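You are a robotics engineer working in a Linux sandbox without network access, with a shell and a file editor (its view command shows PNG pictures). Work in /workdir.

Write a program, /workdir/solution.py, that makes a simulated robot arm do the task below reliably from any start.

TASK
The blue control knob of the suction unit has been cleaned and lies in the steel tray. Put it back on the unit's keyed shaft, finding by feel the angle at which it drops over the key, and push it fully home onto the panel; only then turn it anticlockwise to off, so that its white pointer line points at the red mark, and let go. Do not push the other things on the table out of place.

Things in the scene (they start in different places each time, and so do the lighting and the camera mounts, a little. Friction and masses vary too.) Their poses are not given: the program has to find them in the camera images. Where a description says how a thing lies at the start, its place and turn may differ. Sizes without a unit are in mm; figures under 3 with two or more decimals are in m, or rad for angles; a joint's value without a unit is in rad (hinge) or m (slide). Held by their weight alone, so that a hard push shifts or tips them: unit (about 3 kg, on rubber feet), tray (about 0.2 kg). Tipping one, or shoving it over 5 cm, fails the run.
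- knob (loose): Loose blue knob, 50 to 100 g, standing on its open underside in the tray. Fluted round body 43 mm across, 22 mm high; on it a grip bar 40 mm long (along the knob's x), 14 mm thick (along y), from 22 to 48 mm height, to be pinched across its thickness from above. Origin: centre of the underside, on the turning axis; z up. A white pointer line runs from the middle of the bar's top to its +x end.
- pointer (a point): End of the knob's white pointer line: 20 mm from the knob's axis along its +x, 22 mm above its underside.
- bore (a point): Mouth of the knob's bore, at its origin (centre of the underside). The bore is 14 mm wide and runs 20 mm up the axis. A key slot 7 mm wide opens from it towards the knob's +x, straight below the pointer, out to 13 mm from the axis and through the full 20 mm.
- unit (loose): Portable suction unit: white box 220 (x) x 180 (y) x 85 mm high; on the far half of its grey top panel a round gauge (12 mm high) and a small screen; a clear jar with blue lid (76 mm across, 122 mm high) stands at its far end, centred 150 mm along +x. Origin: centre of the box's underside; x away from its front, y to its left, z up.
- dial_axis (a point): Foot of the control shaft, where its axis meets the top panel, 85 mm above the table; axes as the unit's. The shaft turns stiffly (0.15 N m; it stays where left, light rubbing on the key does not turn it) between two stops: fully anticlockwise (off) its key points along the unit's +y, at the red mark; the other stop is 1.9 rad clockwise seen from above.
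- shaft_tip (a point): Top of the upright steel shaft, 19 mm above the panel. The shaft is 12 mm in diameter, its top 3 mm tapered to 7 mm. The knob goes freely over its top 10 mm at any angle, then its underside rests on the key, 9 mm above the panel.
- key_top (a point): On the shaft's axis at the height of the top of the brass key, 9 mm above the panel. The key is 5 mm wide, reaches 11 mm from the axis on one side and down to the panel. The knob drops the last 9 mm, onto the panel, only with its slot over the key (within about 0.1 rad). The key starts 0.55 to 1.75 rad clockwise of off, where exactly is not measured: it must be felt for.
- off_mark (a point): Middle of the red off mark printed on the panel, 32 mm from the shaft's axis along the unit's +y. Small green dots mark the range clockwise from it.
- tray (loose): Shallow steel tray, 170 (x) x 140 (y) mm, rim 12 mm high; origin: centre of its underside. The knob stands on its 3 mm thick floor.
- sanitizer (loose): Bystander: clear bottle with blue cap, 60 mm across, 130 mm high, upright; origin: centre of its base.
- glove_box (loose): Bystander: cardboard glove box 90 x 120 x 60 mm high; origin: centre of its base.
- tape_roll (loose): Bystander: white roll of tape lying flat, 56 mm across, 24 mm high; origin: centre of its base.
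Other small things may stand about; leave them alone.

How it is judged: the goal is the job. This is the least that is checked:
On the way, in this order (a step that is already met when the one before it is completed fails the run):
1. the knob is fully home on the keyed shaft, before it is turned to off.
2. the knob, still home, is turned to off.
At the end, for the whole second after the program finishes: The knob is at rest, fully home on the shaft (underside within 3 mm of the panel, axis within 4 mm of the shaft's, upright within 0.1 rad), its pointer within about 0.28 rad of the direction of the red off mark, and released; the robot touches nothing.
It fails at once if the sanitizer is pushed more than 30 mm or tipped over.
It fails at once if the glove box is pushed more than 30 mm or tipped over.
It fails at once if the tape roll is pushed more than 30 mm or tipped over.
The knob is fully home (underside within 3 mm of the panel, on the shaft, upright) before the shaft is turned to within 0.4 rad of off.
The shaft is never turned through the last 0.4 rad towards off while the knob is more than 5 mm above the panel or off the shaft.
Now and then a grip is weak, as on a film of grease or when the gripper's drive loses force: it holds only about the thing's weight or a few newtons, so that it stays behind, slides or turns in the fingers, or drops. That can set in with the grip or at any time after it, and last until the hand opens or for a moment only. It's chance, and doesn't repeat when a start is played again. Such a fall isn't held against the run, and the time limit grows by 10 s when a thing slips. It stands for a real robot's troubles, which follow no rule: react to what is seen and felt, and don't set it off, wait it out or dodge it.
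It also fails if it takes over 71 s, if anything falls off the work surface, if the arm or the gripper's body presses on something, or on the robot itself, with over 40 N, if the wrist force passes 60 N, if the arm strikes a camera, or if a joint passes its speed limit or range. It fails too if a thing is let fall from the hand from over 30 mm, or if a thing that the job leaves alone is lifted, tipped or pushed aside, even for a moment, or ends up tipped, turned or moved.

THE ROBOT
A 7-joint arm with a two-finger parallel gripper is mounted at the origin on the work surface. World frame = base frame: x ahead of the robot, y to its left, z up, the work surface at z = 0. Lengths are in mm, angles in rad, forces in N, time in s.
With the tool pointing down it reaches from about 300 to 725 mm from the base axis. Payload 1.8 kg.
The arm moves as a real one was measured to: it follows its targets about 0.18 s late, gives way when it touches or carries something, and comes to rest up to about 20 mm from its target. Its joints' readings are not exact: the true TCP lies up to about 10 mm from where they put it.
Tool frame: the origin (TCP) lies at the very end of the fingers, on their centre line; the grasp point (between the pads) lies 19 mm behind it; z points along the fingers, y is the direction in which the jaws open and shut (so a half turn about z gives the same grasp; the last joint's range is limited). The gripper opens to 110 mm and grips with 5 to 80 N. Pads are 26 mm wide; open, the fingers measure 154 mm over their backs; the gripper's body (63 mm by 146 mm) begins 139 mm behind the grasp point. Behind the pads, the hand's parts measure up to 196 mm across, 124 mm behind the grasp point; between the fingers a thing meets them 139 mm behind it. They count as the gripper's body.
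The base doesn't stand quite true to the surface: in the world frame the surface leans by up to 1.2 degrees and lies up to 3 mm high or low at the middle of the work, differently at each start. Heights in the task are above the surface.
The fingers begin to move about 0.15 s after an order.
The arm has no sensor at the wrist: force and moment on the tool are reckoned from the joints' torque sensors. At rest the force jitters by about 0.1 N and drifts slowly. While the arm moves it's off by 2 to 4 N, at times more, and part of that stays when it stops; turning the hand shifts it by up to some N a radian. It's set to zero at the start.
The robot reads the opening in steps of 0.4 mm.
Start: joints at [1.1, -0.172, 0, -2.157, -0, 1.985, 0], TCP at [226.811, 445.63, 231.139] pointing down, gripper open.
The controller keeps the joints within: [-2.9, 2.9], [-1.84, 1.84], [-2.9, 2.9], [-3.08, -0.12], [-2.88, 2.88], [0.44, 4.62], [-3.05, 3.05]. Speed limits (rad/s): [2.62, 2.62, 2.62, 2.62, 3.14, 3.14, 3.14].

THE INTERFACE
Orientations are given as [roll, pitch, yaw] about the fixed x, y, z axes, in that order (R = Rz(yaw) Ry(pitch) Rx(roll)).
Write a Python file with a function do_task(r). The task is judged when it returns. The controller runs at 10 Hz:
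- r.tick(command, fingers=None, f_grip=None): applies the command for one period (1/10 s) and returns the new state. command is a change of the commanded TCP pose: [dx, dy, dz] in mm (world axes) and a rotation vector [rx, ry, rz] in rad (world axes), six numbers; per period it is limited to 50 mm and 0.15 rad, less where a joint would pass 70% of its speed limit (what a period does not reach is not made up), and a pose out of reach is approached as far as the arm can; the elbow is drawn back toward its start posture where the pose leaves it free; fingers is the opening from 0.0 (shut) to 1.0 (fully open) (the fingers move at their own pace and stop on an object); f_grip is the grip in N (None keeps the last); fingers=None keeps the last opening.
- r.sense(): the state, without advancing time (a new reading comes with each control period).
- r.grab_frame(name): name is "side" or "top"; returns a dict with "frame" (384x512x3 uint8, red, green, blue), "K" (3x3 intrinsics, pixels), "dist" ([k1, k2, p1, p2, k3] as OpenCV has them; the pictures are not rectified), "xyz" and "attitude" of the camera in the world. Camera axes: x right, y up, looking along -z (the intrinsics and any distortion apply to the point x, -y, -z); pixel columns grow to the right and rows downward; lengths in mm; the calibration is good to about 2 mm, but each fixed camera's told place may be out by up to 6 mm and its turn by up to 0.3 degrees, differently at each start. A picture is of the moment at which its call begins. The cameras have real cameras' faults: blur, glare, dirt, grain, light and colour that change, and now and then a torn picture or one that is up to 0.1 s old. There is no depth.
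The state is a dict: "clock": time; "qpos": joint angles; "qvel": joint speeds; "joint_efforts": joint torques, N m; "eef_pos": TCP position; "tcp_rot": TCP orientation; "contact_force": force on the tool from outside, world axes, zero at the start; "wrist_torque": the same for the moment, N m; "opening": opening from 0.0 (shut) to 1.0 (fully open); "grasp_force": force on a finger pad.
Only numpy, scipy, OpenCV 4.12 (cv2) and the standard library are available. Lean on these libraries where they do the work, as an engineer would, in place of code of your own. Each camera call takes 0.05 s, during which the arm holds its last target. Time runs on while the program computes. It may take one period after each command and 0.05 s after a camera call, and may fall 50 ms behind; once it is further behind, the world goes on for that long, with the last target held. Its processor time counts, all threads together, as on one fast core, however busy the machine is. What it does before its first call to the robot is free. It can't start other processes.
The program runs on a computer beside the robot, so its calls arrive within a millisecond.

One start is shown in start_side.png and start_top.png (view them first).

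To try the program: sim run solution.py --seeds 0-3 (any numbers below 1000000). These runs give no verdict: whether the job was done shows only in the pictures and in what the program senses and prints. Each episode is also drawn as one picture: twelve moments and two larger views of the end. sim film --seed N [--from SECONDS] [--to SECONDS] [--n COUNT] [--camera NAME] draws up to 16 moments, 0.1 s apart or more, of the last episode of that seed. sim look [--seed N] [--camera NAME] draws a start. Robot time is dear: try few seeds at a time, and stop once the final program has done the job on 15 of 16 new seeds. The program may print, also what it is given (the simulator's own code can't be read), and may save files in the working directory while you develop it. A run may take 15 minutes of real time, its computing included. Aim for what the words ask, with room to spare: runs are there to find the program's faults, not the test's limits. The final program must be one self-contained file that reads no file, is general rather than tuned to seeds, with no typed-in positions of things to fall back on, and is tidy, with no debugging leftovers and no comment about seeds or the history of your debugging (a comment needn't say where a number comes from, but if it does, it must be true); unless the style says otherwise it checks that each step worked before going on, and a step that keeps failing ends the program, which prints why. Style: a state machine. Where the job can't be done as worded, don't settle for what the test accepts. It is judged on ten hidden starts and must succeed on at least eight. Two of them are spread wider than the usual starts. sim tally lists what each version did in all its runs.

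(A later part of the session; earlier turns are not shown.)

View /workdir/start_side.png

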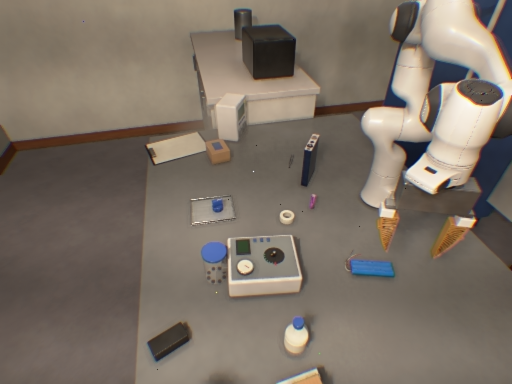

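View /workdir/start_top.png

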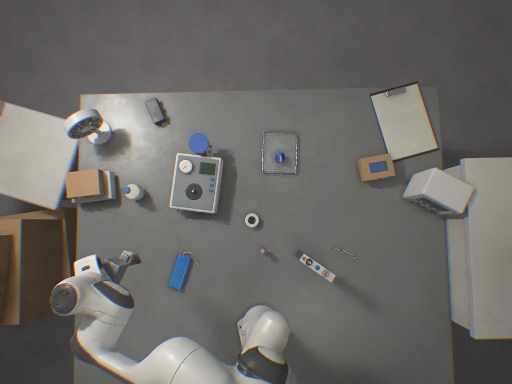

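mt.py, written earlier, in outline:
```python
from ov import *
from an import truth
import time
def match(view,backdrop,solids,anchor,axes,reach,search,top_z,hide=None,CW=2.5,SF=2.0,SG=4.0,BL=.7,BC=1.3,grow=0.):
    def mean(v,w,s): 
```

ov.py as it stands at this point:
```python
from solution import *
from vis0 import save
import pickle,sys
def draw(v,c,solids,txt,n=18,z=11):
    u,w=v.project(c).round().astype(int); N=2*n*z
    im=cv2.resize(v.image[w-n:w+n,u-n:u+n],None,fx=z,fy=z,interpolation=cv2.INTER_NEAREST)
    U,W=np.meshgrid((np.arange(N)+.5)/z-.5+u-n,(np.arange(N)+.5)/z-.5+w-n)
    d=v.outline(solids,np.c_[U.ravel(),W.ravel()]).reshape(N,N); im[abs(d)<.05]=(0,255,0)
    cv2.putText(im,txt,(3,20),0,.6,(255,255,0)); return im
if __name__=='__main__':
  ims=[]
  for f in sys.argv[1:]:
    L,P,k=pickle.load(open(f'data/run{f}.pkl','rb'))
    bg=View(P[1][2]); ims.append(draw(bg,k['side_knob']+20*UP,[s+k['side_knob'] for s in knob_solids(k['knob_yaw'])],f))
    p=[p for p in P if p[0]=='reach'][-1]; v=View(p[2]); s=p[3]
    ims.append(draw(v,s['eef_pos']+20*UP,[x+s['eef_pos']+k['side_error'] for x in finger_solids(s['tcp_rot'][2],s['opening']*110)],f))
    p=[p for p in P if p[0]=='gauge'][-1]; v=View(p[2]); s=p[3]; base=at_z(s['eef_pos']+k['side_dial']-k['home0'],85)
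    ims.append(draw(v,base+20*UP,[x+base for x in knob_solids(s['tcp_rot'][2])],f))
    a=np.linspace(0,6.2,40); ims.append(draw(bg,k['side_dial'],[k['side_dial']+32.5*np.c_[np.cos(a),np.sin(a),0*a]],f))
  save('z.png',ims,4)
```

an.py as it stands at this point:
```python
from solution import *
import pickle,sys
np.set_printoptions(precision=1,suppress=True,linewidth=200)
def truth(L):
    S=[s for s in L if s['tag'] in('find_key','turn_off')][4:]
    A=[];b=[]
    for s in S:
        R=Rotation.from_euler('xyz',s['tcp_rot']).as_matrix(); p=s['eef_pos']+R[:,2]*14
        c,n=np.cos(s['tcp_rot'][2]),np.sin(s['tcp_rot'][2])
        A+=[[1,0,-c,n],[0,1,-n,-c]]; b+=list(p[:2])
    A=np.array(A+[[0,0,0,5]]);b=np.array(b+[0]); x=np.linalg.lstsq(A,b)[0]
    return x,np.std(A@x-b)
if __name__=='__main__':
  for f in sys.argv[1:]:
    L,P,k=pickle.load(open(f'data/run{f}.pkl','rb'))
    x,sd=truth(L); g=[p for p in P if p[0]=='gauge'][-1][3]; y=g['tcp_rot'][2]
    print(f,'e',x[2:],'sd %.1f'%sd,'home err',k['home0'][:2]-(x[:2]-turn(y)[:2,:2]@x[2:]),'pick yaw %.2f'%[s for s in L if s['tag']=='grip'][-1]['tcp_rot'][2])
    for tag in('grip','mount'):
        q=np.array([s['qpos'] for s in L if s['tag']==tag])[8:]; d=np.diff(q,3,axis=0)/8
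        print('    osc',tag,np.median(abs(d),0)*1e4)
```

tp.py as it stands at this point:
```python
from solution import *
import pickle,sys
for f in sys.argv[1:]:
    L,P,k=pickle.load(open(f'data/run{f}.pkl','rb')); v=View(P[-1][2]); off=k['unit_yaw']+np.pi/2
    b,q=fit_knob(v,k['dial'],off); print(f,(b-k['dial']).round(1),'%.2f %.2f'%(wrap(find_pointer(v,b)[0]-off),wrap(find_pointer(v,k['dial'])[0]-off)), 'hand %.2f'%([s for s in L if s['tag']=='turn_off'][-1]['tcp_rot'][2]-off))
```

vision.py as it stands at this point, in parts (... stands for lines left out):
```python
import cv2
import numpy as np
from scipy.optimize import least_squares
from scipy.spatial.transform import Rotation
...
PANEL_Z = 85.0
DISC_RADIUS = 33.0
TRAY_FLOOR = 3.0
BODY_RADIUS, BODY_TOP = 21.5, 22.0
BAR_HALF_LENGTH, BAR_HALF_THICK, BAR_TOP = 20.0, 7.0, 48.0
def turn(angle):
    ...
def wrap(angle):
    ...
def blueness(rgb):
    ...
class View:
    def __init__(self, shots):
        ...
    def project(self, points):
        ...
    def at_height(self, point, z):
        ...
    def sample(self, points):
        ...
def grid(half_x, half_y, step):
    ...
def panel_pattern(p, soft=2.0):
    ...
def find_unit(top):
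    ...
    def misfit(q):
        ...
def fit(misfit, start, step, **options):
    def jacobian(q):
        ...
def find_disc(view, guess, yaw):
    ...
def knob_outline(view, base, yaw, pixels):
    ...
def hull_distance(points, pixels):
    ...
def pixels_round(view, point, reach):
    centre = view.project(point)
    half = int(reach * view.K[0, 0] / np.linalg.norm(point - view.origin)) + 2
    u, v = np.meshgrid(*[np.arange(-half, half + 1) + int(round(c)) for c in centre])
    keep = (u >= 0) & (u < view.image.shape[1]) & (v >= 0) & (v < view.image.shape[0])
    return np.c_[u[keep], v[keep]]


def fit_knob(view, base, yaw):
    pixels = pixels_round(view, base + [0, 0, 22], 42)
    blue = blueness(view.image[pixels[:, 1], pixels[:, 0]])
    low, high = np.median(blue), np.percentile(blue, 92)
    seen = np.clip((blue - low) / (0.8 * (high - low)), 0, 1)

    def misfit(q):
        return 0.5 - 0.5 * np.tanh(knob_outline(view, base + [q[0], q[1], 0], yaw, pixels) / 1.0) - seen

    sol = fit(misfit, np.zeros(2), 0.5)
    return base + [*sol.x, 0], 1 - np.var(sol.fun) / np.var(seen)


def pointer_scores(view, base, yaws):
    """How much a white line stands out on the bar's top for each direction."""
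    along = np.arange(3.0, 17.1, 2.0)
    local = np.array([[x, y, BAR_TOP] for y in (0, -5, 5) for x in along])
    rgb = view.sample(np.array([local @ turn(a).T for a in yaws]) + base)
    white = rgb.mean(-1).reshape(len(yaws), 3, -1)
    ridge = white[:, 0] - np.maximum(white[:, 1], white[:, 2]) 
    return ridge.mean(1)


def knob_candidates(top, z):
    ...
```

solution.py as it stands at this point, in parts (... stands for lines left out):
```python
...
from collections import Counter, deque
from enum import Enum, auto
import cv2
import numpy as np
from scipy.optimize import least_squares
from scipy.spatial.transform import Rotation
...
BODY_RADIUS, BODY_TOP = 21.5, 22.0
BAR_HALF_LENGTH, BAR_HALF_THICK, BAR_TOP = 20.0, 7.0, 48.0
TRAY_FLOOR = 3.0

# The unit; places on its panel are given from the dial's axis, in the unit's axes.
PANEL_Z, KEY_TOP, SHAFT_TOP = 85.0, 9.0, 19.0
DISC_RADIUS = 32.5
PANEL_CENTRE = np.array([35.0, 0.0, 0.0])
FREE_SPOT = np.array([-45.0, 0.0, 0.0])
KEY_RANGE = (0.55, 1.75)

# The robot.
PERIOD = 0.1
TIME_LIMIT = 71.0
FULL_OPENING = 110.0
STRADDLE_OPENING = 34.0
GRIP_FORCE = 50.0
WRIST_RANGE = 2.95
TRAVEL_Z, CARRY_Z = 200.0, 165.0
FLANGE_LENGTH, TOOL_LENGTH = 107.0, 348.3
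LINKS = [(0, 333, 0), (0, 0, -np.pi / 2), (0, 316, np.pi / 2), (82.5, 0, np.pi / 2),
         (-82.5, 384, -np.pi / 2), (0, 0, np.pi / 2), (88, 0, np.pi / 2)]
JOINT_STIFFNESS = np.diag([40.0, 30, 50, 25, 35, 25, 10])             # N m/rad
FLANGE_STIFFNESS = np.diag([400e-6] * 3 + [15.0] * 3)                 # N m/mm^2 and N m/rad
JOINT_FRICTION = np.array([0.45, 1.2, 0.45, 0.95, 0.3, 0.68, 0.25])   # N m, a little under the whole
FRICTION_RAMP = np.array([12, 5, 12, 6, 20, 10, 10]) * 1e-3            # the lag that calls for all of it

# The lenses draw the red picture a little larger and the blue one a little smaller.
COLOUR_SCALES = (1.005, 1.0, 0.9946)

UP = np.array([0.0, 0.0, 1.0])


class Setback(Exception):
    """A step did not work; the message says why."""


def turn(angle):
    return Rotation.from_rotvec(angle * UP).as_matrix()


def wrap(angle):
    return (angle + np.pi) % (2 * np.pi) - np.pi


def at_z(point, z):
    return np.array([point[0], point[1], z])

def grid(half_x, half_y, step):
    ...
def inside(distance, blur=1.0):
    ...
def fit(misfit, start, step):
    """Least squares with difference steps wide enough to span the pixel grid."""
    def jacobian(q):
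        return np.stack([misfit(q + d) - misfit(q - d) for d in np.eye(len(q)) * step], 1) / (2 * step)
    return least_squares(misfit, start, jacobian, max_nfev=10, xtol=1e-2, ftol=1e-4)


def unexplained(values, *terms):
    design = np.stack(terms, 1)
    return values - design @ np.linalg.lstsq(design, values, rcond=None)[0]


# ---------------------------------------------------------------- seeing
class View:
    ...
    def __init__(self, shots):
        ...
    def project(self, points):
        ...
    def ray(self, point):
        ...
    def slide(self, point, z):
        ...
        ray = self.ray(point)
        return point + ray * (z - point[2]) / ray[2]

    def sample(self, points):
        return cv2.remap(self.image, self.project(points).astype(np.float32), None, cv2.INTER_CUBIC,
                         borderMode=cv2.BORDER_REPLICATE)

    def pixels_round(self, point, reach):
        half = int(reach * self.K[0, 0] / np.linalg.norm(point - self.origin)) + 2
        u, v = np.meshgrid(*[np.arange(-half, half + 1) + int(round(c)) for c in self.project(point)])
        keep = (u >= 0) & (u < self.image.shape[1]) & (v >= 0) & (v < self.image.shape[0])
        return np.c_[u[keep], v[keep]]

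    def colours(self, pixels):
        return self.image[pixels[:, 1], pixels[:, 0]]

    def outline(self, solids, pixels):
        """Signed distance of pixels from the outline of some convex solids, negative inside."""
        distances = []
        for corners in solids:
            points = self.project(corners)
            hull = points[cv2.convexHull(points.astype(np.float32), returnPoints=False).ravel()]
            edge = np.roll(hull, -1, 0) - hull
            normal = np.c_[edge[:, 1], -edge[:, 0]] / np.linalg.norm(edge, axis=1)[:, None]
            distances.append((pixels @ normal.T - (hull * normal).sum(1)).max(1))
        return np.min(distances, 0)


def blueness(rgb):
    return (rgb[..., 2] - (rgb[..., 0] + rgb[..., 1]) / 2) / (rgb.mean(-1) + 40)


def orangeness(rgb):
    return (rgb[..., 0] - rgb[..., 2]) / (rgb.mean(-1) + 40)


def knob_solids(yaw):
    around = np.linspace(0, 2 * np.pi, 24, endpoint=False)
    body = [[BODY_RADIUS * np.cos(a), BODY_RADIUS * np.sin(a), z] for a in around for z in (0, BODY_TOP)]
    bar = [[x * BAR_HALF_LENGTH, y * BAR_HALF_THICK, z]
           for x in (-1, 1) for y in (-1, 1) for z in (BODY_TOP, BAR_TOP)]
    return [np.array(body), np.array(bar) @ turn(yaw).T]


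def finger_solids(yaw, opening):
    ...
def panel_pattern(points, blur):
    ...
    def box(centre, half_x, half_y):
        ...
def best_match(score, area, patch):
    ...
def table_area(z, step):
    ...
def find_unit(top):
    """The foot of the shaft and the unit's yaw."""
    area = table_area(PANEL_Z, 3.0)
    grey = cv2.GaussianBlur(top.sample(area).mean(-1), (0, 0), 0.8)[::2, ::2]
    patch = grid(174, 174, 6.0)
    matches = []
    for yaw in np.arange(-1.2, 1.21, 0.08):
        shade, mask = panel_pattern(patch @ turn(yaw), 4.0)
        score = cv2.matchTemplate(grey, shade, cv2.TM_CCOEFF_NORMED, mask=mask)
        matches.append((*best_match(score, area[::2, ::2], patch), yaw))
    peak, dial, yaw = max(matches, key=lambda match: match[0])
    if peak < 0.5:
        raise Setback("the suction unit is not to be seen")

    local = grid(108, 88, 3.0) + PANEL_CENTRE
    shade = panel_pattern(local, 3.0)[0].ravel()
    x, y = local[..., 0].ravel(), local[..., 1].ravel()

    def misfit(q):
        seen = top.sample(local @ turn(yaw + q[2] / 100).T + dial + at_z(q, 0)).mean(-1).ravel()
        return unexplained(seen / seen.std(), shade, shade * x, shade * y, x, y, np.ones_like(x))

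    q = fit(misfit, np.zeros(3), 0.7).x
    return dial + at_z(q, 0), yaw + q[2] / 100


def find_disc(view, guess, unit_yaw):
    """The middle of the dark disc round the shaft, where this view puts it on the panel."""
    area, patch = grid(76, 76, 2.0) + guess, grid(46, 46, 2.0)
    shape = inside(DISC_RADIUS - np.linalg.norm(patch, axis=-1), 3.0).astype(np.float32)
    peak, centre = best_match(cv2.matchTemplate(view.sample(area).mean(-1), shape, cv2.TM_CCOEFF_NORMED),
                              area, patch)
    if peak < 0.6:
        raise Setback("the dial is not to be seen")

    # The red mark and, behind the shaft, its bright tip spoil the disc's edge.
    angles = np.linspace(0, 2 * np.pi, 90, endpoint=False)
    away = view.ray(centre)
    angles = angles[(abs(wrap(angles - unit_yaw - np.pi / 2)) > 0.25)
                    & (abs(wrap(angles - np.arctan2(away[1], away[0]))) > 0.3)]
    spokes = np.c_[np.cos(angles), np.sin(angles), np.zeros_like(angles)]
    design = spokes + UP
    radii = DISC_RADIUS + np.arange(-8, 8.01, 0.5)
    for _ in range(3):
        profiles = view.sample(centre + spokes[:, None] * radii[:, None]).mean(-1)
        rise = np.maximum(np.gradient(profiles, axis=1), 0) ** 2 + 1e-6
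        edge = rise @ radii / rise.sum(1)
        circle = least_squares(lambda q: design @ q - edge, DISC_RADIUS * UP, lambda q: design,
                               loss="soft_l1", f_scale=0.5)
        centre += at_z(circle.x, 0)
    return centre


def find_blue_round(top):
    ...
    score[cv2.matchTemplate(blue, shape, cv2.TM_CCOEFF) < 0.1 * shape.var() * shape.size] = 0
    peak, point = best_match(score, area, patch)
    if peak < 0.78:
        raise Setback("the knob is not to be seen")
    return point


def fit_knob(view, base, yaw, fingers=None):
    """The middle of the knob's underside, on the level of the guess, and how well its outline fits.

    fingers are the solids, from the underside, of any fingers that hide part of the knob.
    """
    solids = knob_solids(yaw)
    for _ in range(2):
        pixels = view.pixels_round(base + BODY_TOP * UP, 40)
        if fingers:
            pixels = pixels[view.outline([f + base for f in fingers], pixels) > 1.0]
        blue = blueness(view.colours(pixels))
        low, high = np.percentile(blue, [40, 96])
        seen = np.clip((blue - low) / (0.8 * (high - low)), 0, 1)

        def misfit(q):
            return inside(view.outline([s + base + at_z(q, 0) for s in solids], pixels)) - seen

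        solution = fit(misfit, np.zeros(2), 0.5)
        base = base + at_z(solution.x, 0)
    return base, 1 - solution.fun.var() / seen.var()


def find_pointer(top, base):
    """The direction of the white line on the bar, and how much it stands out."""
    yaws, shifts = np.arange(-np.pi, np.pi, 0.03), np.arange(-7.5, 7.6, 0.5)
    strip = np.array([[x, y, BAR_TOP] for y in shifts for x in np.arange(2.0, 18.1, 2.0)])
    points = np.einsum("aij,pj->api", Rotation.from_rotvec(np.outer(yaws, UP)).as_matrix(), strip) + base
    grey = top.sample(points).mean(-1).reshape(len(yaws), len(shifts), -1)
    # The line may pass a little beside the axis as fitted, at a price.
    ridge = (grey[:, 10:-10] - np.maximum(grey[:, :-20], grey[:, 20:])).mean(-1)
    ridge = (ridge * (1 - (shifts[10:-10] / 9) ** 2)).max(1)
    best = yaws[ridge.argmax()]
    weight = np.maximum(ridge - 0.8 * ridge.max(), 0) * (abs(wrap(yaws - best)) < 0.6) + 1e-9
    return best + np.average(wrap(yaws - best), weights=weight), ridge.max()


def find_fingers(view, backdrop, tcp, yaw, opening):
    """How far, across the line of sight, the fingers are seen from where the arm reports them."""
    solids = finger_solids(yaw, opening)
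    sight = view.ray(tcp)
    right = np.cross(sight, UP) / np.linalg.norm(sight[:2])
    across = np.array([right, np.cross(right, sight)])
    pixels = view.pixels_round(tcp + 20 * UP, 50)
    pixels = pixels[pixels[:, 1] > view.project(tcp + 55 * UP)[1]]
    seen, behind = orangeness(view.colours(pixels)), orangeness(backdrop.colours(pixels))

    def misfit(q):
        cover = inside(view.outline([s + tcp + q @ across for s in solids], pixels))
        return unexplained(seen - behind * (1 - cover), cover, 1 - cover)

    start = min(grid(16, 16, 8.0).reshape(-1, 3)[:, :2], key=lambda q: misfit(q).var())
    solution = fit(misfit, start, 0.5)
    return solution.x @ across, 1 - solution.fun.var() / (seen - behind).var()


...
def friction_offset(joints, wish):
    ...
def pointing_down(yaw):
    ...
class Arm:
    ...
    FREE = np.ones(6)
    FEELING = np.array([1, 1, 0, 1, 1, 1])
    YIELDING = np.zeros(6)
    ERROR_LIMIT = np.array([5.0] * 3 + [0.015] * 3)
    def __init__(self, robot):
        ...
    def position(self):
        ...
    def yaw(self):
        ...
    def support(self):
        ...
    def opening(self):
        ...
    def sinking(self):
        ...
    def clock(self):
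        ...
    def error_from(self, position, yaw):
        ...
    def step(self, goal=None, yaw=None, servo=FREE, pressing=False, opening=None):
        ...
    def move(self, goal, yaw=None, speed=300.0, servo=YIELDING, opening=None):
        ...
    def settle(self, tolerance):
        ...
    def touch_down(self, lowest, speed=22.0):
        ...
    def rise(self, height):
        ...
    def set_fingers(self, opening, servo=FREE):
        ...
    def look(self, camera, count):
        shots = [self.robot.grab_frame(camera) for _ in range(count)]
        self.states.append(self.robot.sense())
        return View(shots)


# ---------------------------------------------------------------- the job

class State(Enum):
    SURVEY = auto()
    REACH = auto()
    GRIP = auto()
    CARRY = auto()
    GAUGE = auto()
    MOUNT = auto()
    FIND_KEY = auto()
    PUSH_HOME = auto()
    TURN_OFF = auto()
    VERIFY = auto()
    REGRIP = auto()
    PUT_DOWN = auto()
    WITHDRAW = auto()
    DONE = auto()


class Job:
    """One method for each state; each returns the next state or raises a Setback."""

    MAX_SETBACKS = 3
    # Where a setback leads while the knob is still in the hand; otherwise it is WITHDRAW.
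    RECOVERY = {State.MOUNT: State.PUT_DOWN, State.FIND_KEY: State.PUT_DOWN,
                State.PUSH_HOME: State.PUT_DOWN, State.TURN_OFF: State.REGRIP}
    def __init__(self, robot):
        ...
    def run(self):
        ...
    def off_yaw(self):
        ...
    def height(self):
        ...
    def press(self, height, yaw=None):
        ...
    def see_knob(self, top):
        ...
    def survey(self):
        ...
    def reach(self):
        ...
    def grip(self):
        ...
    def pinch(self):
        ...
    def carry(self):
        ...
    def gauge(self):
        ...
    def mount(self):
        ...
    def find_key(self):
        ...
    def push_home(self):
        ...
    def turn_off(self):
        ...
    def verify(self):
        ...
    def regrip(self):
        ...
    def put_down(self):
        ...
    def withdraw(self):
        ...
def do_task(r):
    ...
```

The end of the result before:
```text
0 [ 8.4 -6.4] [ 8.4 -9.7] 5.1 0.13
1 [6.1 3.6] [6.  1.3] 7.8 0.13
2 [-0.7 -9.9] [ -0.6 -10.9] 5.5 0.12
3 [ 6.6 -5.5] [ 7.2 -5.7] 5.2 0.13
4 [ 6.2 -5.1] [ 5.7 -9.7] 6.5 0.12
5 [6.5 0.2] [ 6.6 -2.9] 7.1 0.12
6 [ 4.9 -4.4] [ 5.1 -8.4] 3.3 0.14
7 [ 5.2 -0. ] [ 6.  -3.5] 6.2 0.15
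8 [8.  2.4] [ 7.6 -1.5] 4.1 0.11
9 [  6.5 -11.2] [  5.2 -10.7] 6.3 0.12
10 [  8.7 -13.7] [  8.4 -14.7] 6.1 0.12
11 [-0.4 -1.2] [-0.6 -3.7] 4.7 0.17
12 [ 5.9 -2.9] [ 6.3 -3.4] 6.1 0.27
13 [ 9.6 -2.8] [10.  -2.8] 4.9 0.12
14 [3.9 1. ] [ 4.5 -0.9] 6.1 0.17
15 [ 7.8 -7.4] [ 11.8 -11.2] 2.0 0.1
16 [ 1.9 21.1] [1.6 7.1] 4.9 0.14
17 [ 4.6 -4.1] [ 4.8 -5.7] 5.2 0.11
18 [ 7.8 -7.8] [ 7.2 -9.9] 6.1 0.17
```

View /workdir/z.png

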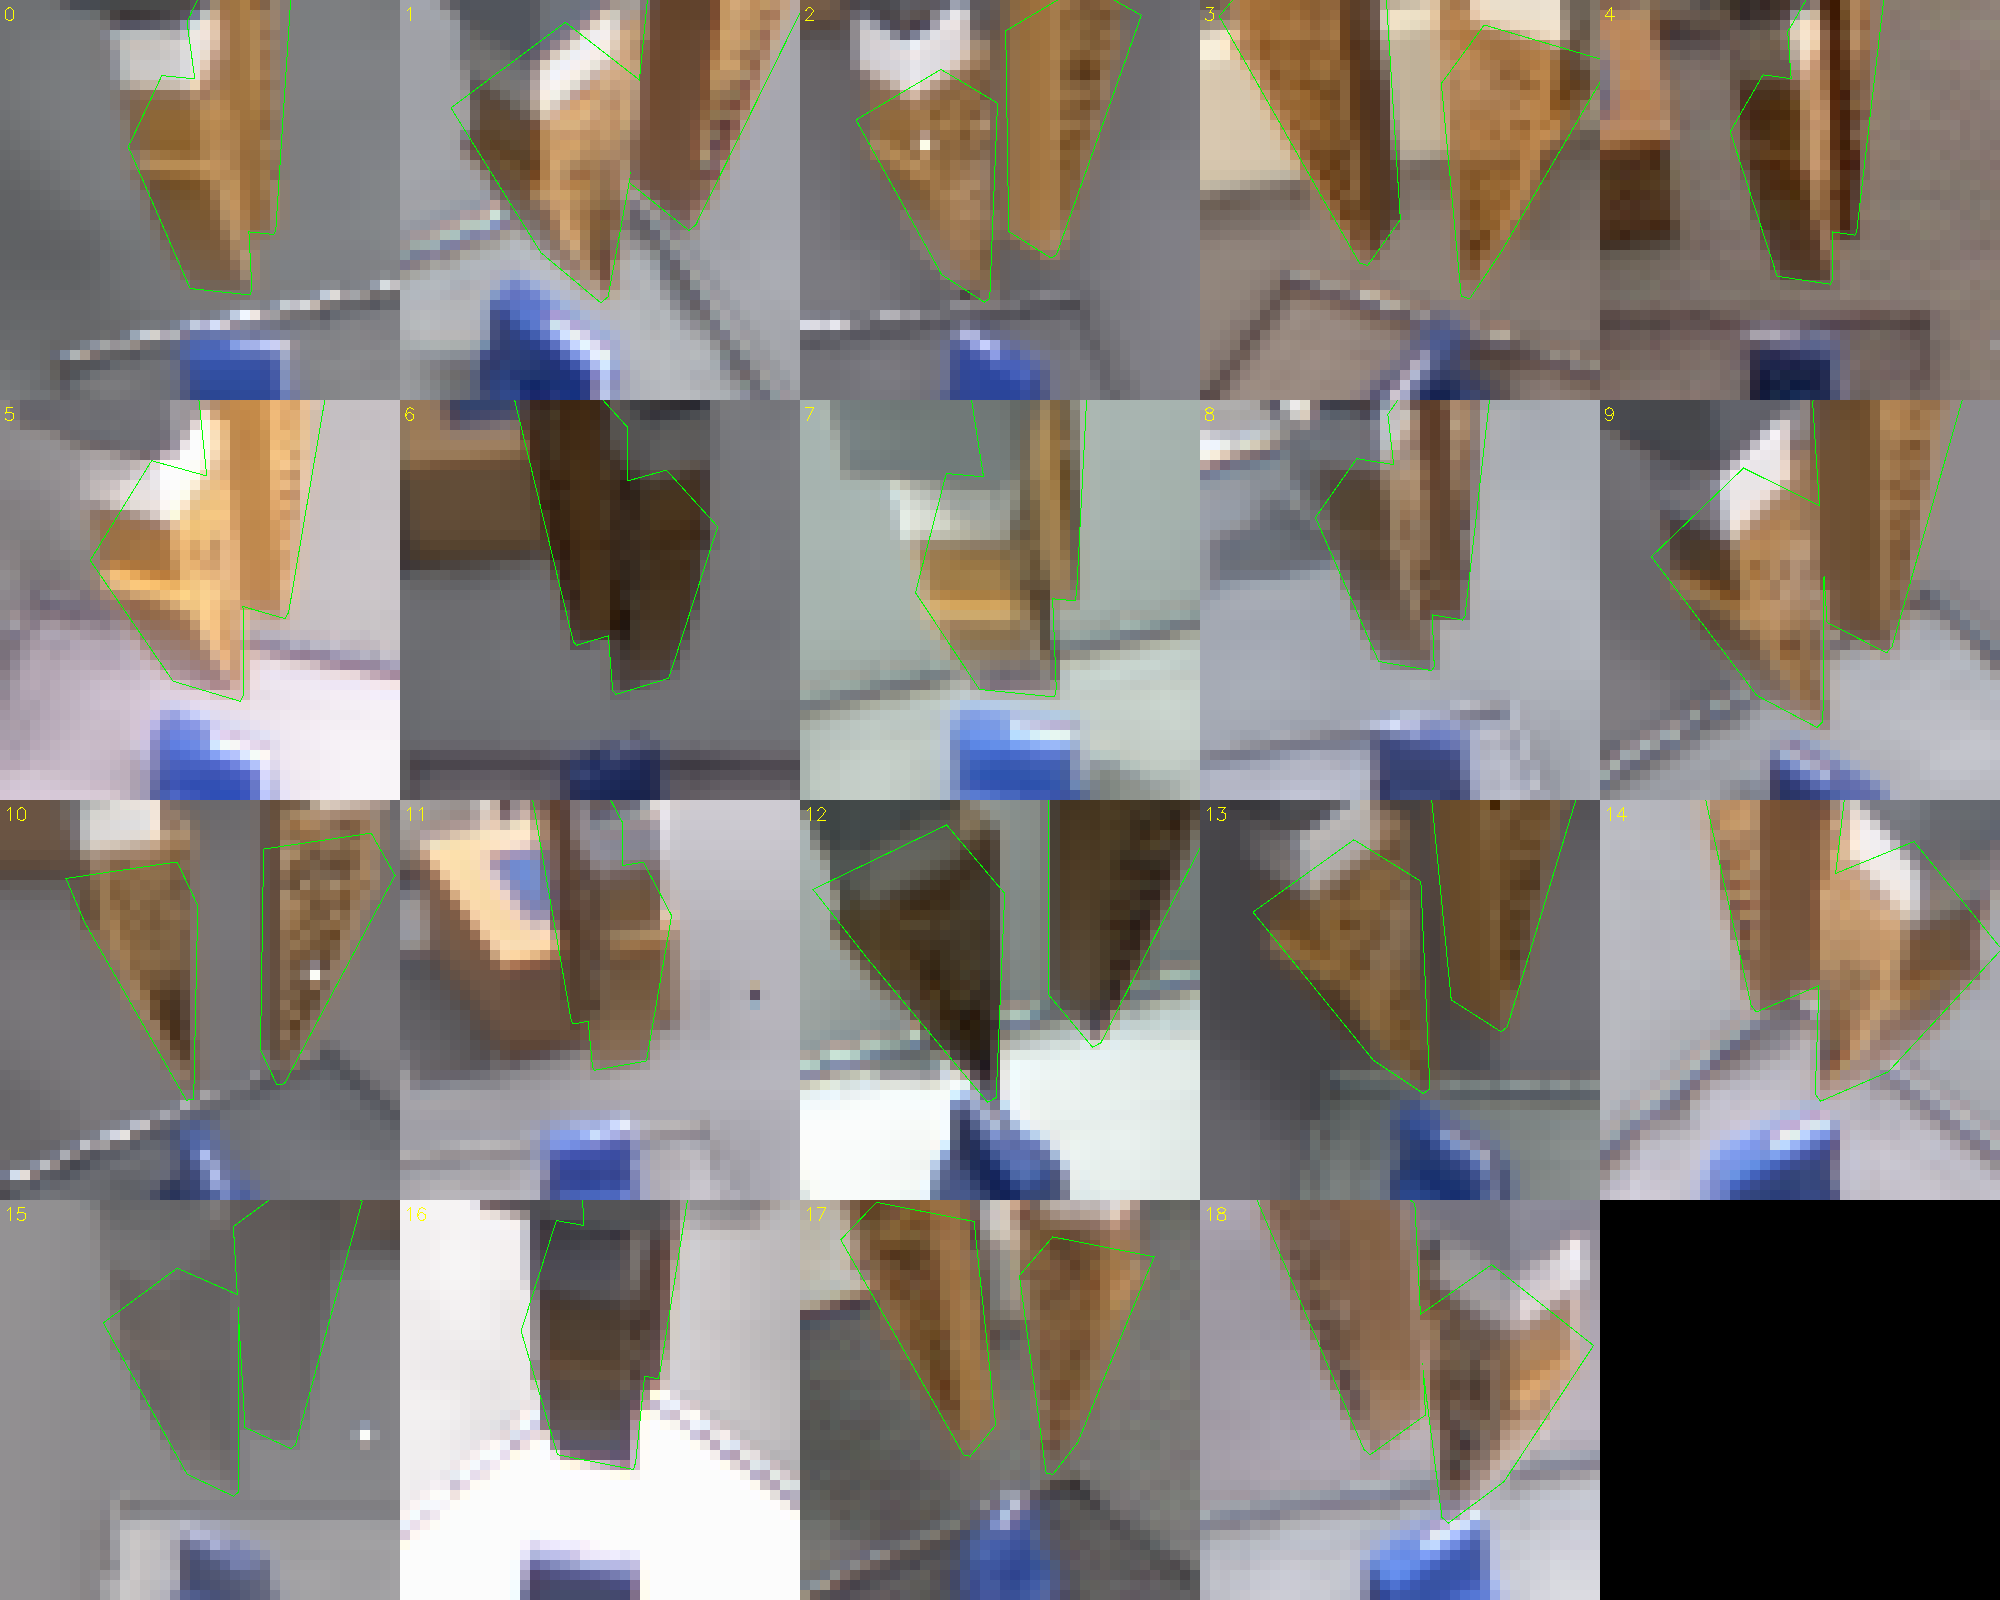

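```bash
cd /workdir; cat > mt2.py <<'E'
from mt import *
D=[]
for f in range(19):
    if f==16: continue
    L,P,k=pickle.load(open(f'data/run{f}.pkl','rb'))
    bg=View(P[1][2]); p=[p for p in P if p[0]=='gauge'][0]; v=View(p[2]); s=p[3]; y=s['tcp_rot'][2]
    x,sd=truth(L); R=Rotation.from_euler('xyz',s['tcp_rot']).as_matrix()
    kb=(s['eef_pos']+22*R[:,2])[:2]+turn(y)[:2,:2]@x[2:]
    true=k['side_dial']+at_z(kb-x[:2],0)
    fing=[g+BODY_TOP*UP for g in finger_solids(y,s['opening']*110)]
    b0,q=fit_knob(v,k['side_dial']+turn(k['unit_yaw'])@FREE_SPOT,y,fing)
    D.append((f,bg,v,y,true,fing,b0,k))
np.set_printoptions(precision=1,suppress=True,linewidth=200)
def rep(n,E): E=np.array(E)[:,:2]; print(n,'mean',E.mean(0),'sd',E.std(0),'\n  x',E[:,0],'\n  y',E[:,1])
rep('blue',[d[6]-d[4] for d in D])
for kw in (dict(),dict(CW=5),dict(grow=-.3),dict(CW=5,grow=-.3,SG=2.5),dict(CW=1.5,grow=-.3,SG=2.5)):
    B=[b0+match(v,bg,knob_solids(y),b0,np.eye(3)[:2],40,0,30,fing,**kw)[0] for f,bg,v,y,true,fing,b0,k in D]
    rep(str(kw),[b-d[4] for b,d in zip(B,D)])
save('z.png',[draw(d[2],b+15*UP,[s+b for s in knob_solids(d[3])],str(d[0]),14,14) for b,d in zip(B,D)],5)
E
python3 mt2.py
```

View /workdir/z.png

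```text
blue mean [ 2.1 -0.7] sd [1.  1.4] 
  x [0.6 1.7 2.6 2.6 1.8 2.3 0.8 3.9 1.1 3.2 0.5 1.8 2.7 2.5 3.4 3.3 0.5 2.7] 
  y [-2.1  1.6 -1.4 -0.  -1.6 -1.5 -1.3  0.1 -4.4  1.3 -0.9 -1.9 -0.4  0.4  1.  -1.5 -0.2 -0.5]
{} mean [2.3 1.3] sd [0.9 1.1] 
  x [0.9 2.1 2.1 1.1 3.4 2.6 1.7 1.6 2.5 2.8 2.7 4.1 2.4 1.2 2.5 2.3 1.7 3.9] 
  y [-0.1  1.4  0.1  1.1  1.3 -1.9  1.2  0.9  0.6  2.2  1.2  2.   2.7  1.2  2.9  2.7  1.4  2.3]
{'CW': 5} mean [2.1 0.3] sd [0.8 1. ] 
  x [0.9 1.3 1.9 1.4 3.3 2.2 1.6 2.1 2.5 1.9 2.1 3.3 2.4 1.1 2.3 2.4 1.2 3.7] 
  y [-0.5  0.2 -1.1 -0.1  0.8 -2.6  1.1 -0.1  0.5  0.3  0.6  0.3  1.5 -0.7  0.9  2.2  0.6  1. ]
{'grow': -0.3} mean [2.2 3.1] sd [0.7 1.3] 
  x [0.9 2.1 2.1 1.2 3.2 2.1 1.9 1.9 3.2 2.8 2.4 3.7 2.4 1.2 2.6 1.9 1.7 3.1] 
  y [1.2 3.1 1.5 3.  2.4 0.1 2.3 3.1 2.5 3.8 2.6 3.6 5.4 3.9 4.7 4.4 3.2 4.2]
{'CW': 5, 'grow': -0.3, 'SG': 2.5} mean [2.1 1.7] sd [0.6 1. ] 
  x [1.2 1.5 2.1 1.6 3.  1.9 1.8 2.8 2.8 2.  2.1 2.8 2.3 1.4 2.6 2.3 1.  2.9] 
  y [ 0.4  2.1  0.2  1.4  1.5 -0.8  2.2  2.   1.6  2.   1.9  1.1  3.4  1.7  2.9  3.5  1.8  2.5]
{'CW': 1.5, 'grow': -0.3, 'SG': 2.5} mean [2.2 3.2] sd [0.8 1.3] 
  x [0.9 2.9 2.  0.7 3.  2.1 1.9 1.2 2.7 3.3 2.4 3.8 1.9 1.  2.4 1.8 1.8 3. ] 
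  y [1.3 3.9 1.9 3.6 2.3 0.4 2.3 3.4 1.6 4.8 2.8 3.9 4.2 5.1 4.8 4.2 3.4 4.3]
```

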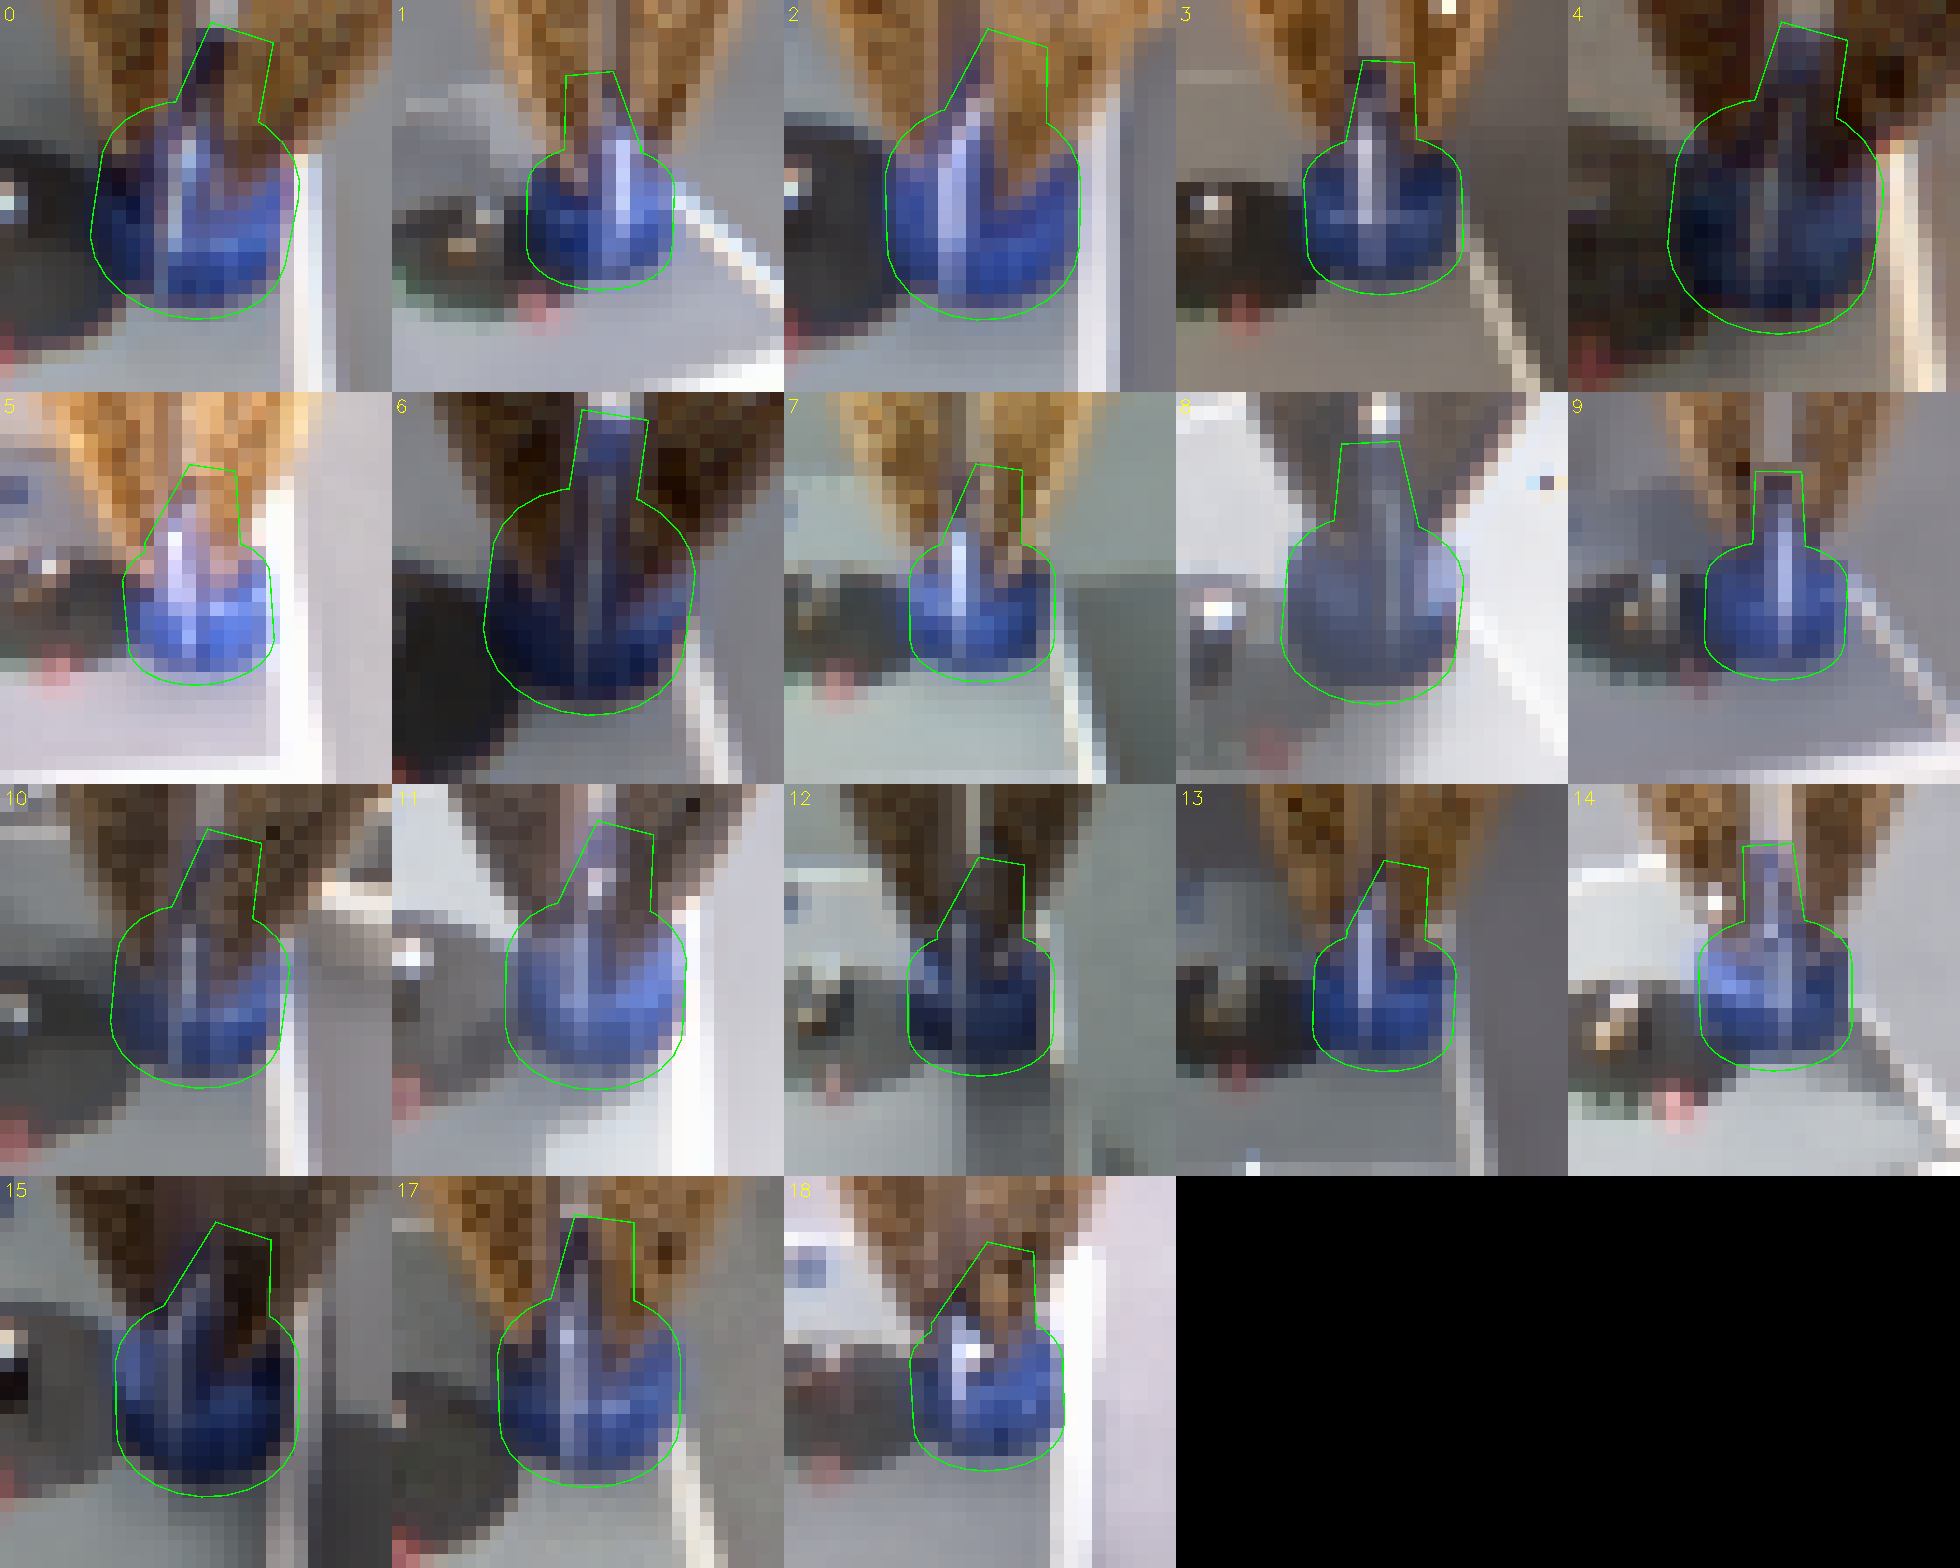

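```bash
cd /workdir; python3 - <<'E'
s=open('solution.py').read()
def rep(a,b,n=1):
    global s
    assert s.count(a)==n,(a,s.count(a)); s=s.replace(a,b)
def between(a,b,new):
    global s
    i=s.index(a); j=s.index(b,i); s=s[:i]+new+s[j:]
rep('FREE_SPOT = np.array([-45.0, 0.0, 0.0])','FREE_SPOT = np.array([-43.0, -30.0, 0.0])')
# states move up, so that a setback can name its remedy
i=s.index('class State(Enum)'); j=s.index('class Job:'); st=s[i:j]; s=s[:i]+s[j:]
between('class Setback','def turn(',st+'''class Setback(Exception):
    """A step did not work: why, and the state that may put it right."""

    def __init__(self, why, remedy=State.WITHDRAW):
        super().__init__(why)
        self.remedy = remedy


''')
between('def orangeness','def knob_solids','')
between('def unexplained','# ------','')
rep('''    x, y = local[..., 0].ravel(), local[..., 1].ravel()
''','''    x, y = local[..., 0].ravel(), local[..., 1].ravel()
    lit = np.linalg.qr(np.stack([shade, shade * x, shade * y, x, y, np.ones_like(x)], 1))[0]
''')
rep('return unexplained(seen / seen.std(), shade, shade * x, shade * y, x, y, np.ones_like(x))','return (seen - lit @ (lit.T @ seen)) / seen.std()')
rep('''        profiles = view.sample(centre + spokes[:, None] * radii[:, None]).mean(-1)
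''','''        profiles = view.sample(centre + spokes[:, None] * radii[:, None])[..., ::2].mean(-1)
''')
rep('''    # The red mark and, behind the shaft, its bright tip spoil the disc's edge.
''','''    # The red mark and the shaft's bright tip spoil parts of the edge, the dots its green channel.
''')
between('    def pixels_round','    def outline','''    def window(self, point, reach):
        """Columns and rows, as a block, of the pixels within some mm of a point."""
        half = int(reach * self.K[0, 0] / np.linalg.norm(point - self.origin)) + 2
        spans = [np.clip(np.arange(-half, half + 1) + int(round(middle)), 0, size - 1)
                 for middle, size in zip(self.project(point), self.image.shape[1::-1])]
        return np.stack(np.meshgrid(*spans), -1)

    def colours(self, pixels):
        return self.image[pixels[..., 1], pixels[..., 0]]

''')
rep('.sum(1)).max(1))','.sum(1)).max(-1))')
between('def fit_knob','def find_pointer','''def fit_knob(view, base, yaw):
    """The middle of the knob's underside, on the level of the guess, and how well its outline fits."""
    solids = knob_solids(yaw)
    for _ in range(2):
        pixels = view.window(base + BODY_TOP * UP, 40).reshape(-1, 2)
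        blue = blueness(view.colours(pixels))
        low, high = np.percentile(blue, [40, 96])
        seen = np.clip((blue - low) / (0.8 * (high - low) + 1e-6), 0, 1)

        def misfit(q):
            return inside(view.outline([s + base + at_z(q, 0) for s in solids], pixels)) - seen

        solution = fit(misfit, np.zeros(2), 0.5)
        base = base + at_z(solution.x, 0)
    return base, 1 - solution.fun.var() / (seen.var() + 1e-6)


''')
between('def find_fingers','# ------','''def find_newcomer(view, backdrop, solids, guess, directions, top, colour_weight, ignore=()):
    """Where a thing stands that was not there in the backdrop, and how clearly it shows.

    The thing is shifted from the guess along two directions until the picture is best explained
    as smooth colour inside its outline and the backdrop, in any smooth shadow, outside. Rows above
    the height top and whatever the solids to ignore hide are left out.
    """
    pixels = view.window(guess + 20 * UP, 50)
    pixels = pixels[pixels[:, 0, 1] > view.project(guess + top * UP)[1]]
    seen, behind = view.colours(pixels), backdrop.colours(pixels)
    channels = (np.array([[4, 4, 4], [6, 0, -6], [-3, 6, -3]]).T * [1, colour_weight, colour_weight] / 12)
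    blurs = np.array([0.7, 1.3, 1.3])

    def distance(shapes, q):
        return view.outline([s + guess + q @ directions for s in shapes], pixels)[..., None].astype(np.float32)

    def smooth(image, weight, width):
        spread = cv2.GaussianBlur(weight, (0, 0), width)[..., None]
        return cv2.GaussianBlur(image * weight, (0, 0), width) / (spread + 1e-4)

    def misfit(q):
        edge = distance(solids, q)
        used = inside(1 - distance(ignore, q), 0.5) if ignore else 1
        within, without = inside(edge + 1, 0.5) * used, inside(1 - edge, 0.5) * used
        thing = smooth(seen, within, 2.0)
        ground = behind * (smooth(seen, without, 4.0) + 10) / (smooth(behind, without, 4.0) + 10)
        error = used * ((seen - ground) @ channels - inside(edge, blurs) * ((thing - ground) @ channels))
        return (error / (1 + (error / 25) ** 2) ** 0.25).ravel()

    shifts = grid(20, 20, 4.0).reshape(-1, 3)[:, :2]
    costs = [np.sum(misfit(q) ** 2) / 2 for q in shifts]
    solution = fit(misfit, shifts[np.argmin(costs)], 0.5)
    return guess + solution.x @ directions, 1 - solution.cost / np.median(costs)


def find_fingers(view, backdrop, tcp, yaw, opening):
    """Where the TCP is seen; its distance from the camera is taken from the guess."""
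    right = np.cross(view.ray(tcp), UP)
    right /= np.linalg.norm(right)
    across = np.array([right, np.cross(right, view.ray(tcp))])
    return find_newcomer(view, backdrop, finger_solids(yaw, opening), tcp, across, 50, 2.5)


def find_held_knob(view, backdrop, base, yaw, opening):
    """The middle of the held knob's underside, on the level of the guess."""
    fingers = [f + BODY_TOP * UP for f in finger_solids(yaw, opening)]
    return find_newcomer(view, backdrop, knob_solids(yaw), base, np.eye(3)[:2], 35, 5.0, fingers)


''')
open('solution.py','w').write(s)
E
cat > mt3.py <<'E'
from ov import *
from an import truth
import time
np.set_printoptions(precision=1,suppress=True,linewidth=200)
E=[]
for f in range(19):
    L,P,k=pickle.load(open(f'data/run{f}.pkl','rb')); bg=View(P[1][2])
    p=[p for p in P if p[0]=='reach'][0]; v=View(p[2]); s=p[3]; tcp=s['eef_pos']; t=time.time()
    e,q=find_fingers(v,bg,tcp,s['tcp_rot'][2],s['opening']*110); se=e-tcp
    q0=find_fingers(v,bg,tcp+[90,0,0],s['tcp_rot'][2],s['opening']*110)[1]
    print(f,se,'q %.2f (none %.2f)'%(q,q0),end=' ')
    if f==16: print();continue
    sd_=find_disc(bg,k['dial'],k['unit_yaw'])
    p=[p for p in P if p[0]=='gauge'][0]; v=View(p[2]); s=p[3]; y=s['tcp_rot'][2]
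    x,sd=truth(L); R=Rotation.from_euler('xyz',s['tcp_rot']).as_matrix()
    kb=(s['eef_pos']+22*R[:,2])[:2]+turn(y)[:2,:2]@x[2:]
    true=sd_+at_z(kb-x[:2],0)
    guess=bg.slide(s['eef_pos']+se-23.5*UP,85); t=time.time()
    b,q=find_held_knob(v,bg,guess,y,12); t=time.time()-t
    q0=find_held_knob(v,bg,guess+[0,70,0],y,12)[1]
    print('guess err',(guess-true)[:2],'err',(b-true)[:2],'q %.2f (none %.2f) t %.2f'%(q,q0,t)); E.append(b-true)
print(np.mean(E,0),np.std(E,0))
E
python3 mt3.py
```

```text
0 [-8.2  6.3 -7.6] q 0.67 (none 0.25) guess err [3.4 8.5] err [23.7 54.8] q 0.85 (none 0.37) t 0.29
1 [-5.8  1.7  0.8] q 0.46 (none 0.09) guess err [ 0.3 -8.3] err [1.3 0.4] q 0.69 (none 0.69) t 0.19
2 [ 2.1  6.6 -8.4] q 0.71 (none 0.19) guess err [2.9 0.9] err [14.2 45.5] q 0.98 (none 0.96) t 0.28
3 [-6.7  4.7 -4. ] q 0.72 (none 0.93) guess err [-0.3 -5.8] err [ 1.2 -0.1] q 0.75 (none 0.60) t 0.19
4 [-4.5  6.4 -8. ] q 0.50 (none 0.34) guess err [2.2 6. ] err [30.8 51.9] q 0.88 (none 0.76) t 0.27
5 [-6.2  3.2 -1.9] q 0.54 (none 0.15) guess err [-1.  -5.6] err [ 2.2 -2.1] q 0.62 (none 0.91) t 0.19
6 [-4.5  5.5 -6.8] q 0.84 (none 0.70) guess err [7.1 7.9] err [21.4 39.9] q 0.77 (none 0.78) t 0.27
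7 [-5.6  3.5 -2.2] q 0.54 (none 0.03) guess err [ 0.6 -0.5] err [2.  0.1] q 0.66 (none 0.75) t 0.19
8 [-7.4  1.8 -1.2] q 0.79 (none 0.62) guess err [ 2.6 -3.3] err [14.5 31.3] q 0.78 (none 0.33) t 0.26
9 [-4.2  8.5 -7.2] q 0.58 (none 0.22) guess err [ -4.6 -17. ] err [2.  0.6] q 0.81 (none 0.70) t 0.20
10 [ -6.5  10.5 -11.6] q 0.58 (none 0.19) guess err [ 9.1 14.6] err [29.1 68.5] q 0.92 (none 0.83) t 0.28
11 [ 1.   1.9 -3.1] q 0.57 (none 0.67) guess err [6.3 5.8] err [15.9 54.3] q 0.90 (none 0.74) t 0.29
12 [-5.4  4.3 -2.1] q 0.68 (none 0.13) guess err [-0.6 -0.6] err [13.1 49.1] q 0.77 (none 0.61) t 0.25
13 [-9.8  2.7 -2. ] q 0.63 (none 0.28) guess err [ 0.3 -1.3] err [ 1.1 -0.5] q 0.71 (none 0.65) t 0.17
14 [-4.   2.2 -0.6] q 0.56 (none 0.05) guess err [ 0.3 -2.9] err [2.3 1.3] q 0.64 (none 0.38) t 0.20
15 [-10.7   8.5  -8.8] q 0.78 (none 0.12) guess err [0.5 3.8] err [ 8.3 37.2] q 0.82 (none 0.77) t 0.31
16 [-3.5 -4.4  4.7] q 0.73 (none 0.11) 
17 [-4.5  3.6 -4.7] q 0.68 (none 0.30) guess err [6.8 7.9] err [16.4 62.9] q 0.88 (none 0.35) t 0.30
18 [-6.3  8.4 -6.3] q 0.58 (none 0.14) guess err [ 2.8 -1.4] err [13.5 47.8] q 0.85 (none 0.44) t 0.21
[11.8 30.2  0. ] [ 9.6 25.4  0. ]
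```

```bash
cd /workdir; cat > ed.py <<'E'
s=open('solution.py').read()
def rep(a,b,n=1):
    global s
    assert s.count(a)==n,(a,s.count(a)); s=s.replace(a,b)
def between(a,b,new):
    global s
    i=s.index(a); j=s.index(b,i); s=s[:i]+new+s[j:]
def done(): open('solution.py','w').write(s)
E
python3 - <<'E'
exec(open('ed.py').read())
rep('directions, top, colour_weight, ignore=()):','directions, top, colour_weight, reach, ignore=()):')
rep('''    The thing is shifted from the guess along two directions until the picture is best explained
    as smooth colour inside its outline and the backdrop, in any smooth shadow, outside. Rows above
    the height top and whatever the solids to ignore hide are left out.''','''    The thing is shifted from the guess along two directions, by about reach at most, until the
    picture is best explained as smooth colour inside its outline and the backdrop, in any smooth
    shadow, outside. Rows above the height top and what the solids to ignore hide are left out.''')
rep('''        used = inside(1 - distance(ignore, q), 0.5) if ignore else 1
''','')
rep('''    shifts = grid(20, 20, 4.0)''','''    used = inside(1 - distance(ignore, np.zeros(2)), 0.5) if ignore else 1
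    shifts = grid(reach, reach, 4.0)''')
rep('across, 50, 2.5)','across, 50, 2.5, 20)')
between('def find_held_knob','# ------','''def find_held_knob(view, backdrop, base, yaw, opening):
    """The middle of the held knob's underside, on the level of the guess, and how blue it is there."""
    knob, fingers = knob_solids(yaw), [f + BODY_TOP * UP for f in finger_solids(yaw, opening)]
    level = np.eye(3)[:2]
    base, _ = find_newcomer(view, backdrop, knob + fingers, base, level, 65, 2.5, 24)
    base, _ = find_newcomer(view, backdrop, knob, base, level, 30, 5.0, 4, ignore=fingers)
    pixels = view.window(base, 30)
    body = view.outline([knob[0] + base], pixels) < 0
    gain = blueness(view.colours(pixels)) - blueness(backdrop.colours(pixels))
    return base, np.median(gain[body])


''')
done()
E
python3 mt3.py
```

```text
0 [-8.2  6.3 -7.6] q 0.67 (none 0.25) guess err [3.4 8.5] err [ 0.4 -2.4] q 0.25 (none 0.00) t 0.44
1 [-5.8  1.7  0.8] q 0.46 (none 0.09) guess err [ 0.3 -8.3] err [ 0.7 -1.1] q 0.38 (none 0.02) t 0.34
2 [ 2.1  6.6 -8.4] q 0.71 (none 0.19) guess err [2.9 0.9] err [ 1.7 -2.4] q 0.29 (none 0.05) t 0.37
3 [-6.7  4.7 -4. ] q 0.72 (none 0.93) guess err [-0.3 -5.8] err [ 1.2 -1. ] q 0.39 (none 0.02) t 0.31
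4 [-4.5  6.4 -8. ] q 0.50 (none 0.34) guess err [2.2 6. ] err [ 2.6 -0.5] q 0.23 (none 0.00) t 0.36
5 [-6.2  3.2 -1.9] q 0.54 (none 0.15) guess err [-1.  -5.6] err [ 1.5 -3.6] q 0.30 (none 0.01) t 0.28
6 [-4.5  5.5 -6.8] q 0.84 (none 0.70) guess err [7.1 7.9] err [1.2 0.2] q 0.15 (none 0.00) t 0.39
7 [-5.6  3.5 -2.2] q 0.54 (none 0.03) guess err [ 0.6 -0.5] err [ 2.  -0.9] q 0.33 (none 0.02) t 0.28
8 [-7.4  1.8 -1.2] q 0.79 (none 0.62) guess err [ 2.6 -3.3] err [ 2.  -0.6] q 0.17 (none 0.01) t 0.35
9 [-4.2  8.5 -7.2] q 0.58 (none 0.22) guess err [ -4.6 -17. ] err [ 1.1 -1.3] q 0.31 (none 0.31) t 0.33
10 [ -6.5  10.5 -11.6] q 0.58 (none 0.19) guess err [ 9.1 14.6] err [ 1.3 -1.2] q 0.15 (none 0.00) t 0.36
11 [ 1.   1.9 -3.1] q 0.57 (none 0.67) guess err [6.3 5.8] err [ 2.8 -0.7] q 0.23 (none -0.00) t 0.39
12 [-5.4  4.3 -2.1] q 0.68 (none 0.13) guess err [-0.6 -0.6] err [2.1 0.4] q 0.24 (none 0.00) t 0.31
13 [-9.8  2.7 -2. ] q 0.63 (none 0.28) guess err [ 0.3 -1.3] err [ 0.9 -1.8] q 0.36 (none 0.01) t 0.29
14 [-4.   2.2 -0.6] q 0.56 (none 0.05) guess err [ 0.3 -2.9] err [2.  0.2] q 0.27 (none 0.01) t 0.29
15 [-10.7   8.5  -8.8] q 0.78 (none 0.12) guess err [0.5 3.8] err [2.  0.5] q 0.29 (none 0.01) t 0.37
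16 [-3.5 -4.4  4.7] q 0.73 (none 0.11) 
17 [-4.5  3.6 -4.7] q 0.68 (none 0.30) guess err [6.8 7.9] err [ 0.6 -0.6] q 0.24 (none 0.00) t 0.37
18 [-6.3  8.4 -6.3] q 0.58 (none 0.14) guess err [ 2.8 -1.4] err [ 3.1 -0.6] q 0.27 (none 0.01) t 0.29
[ 1.6 -1.   0. ] [0.8 1.  0. ]
```

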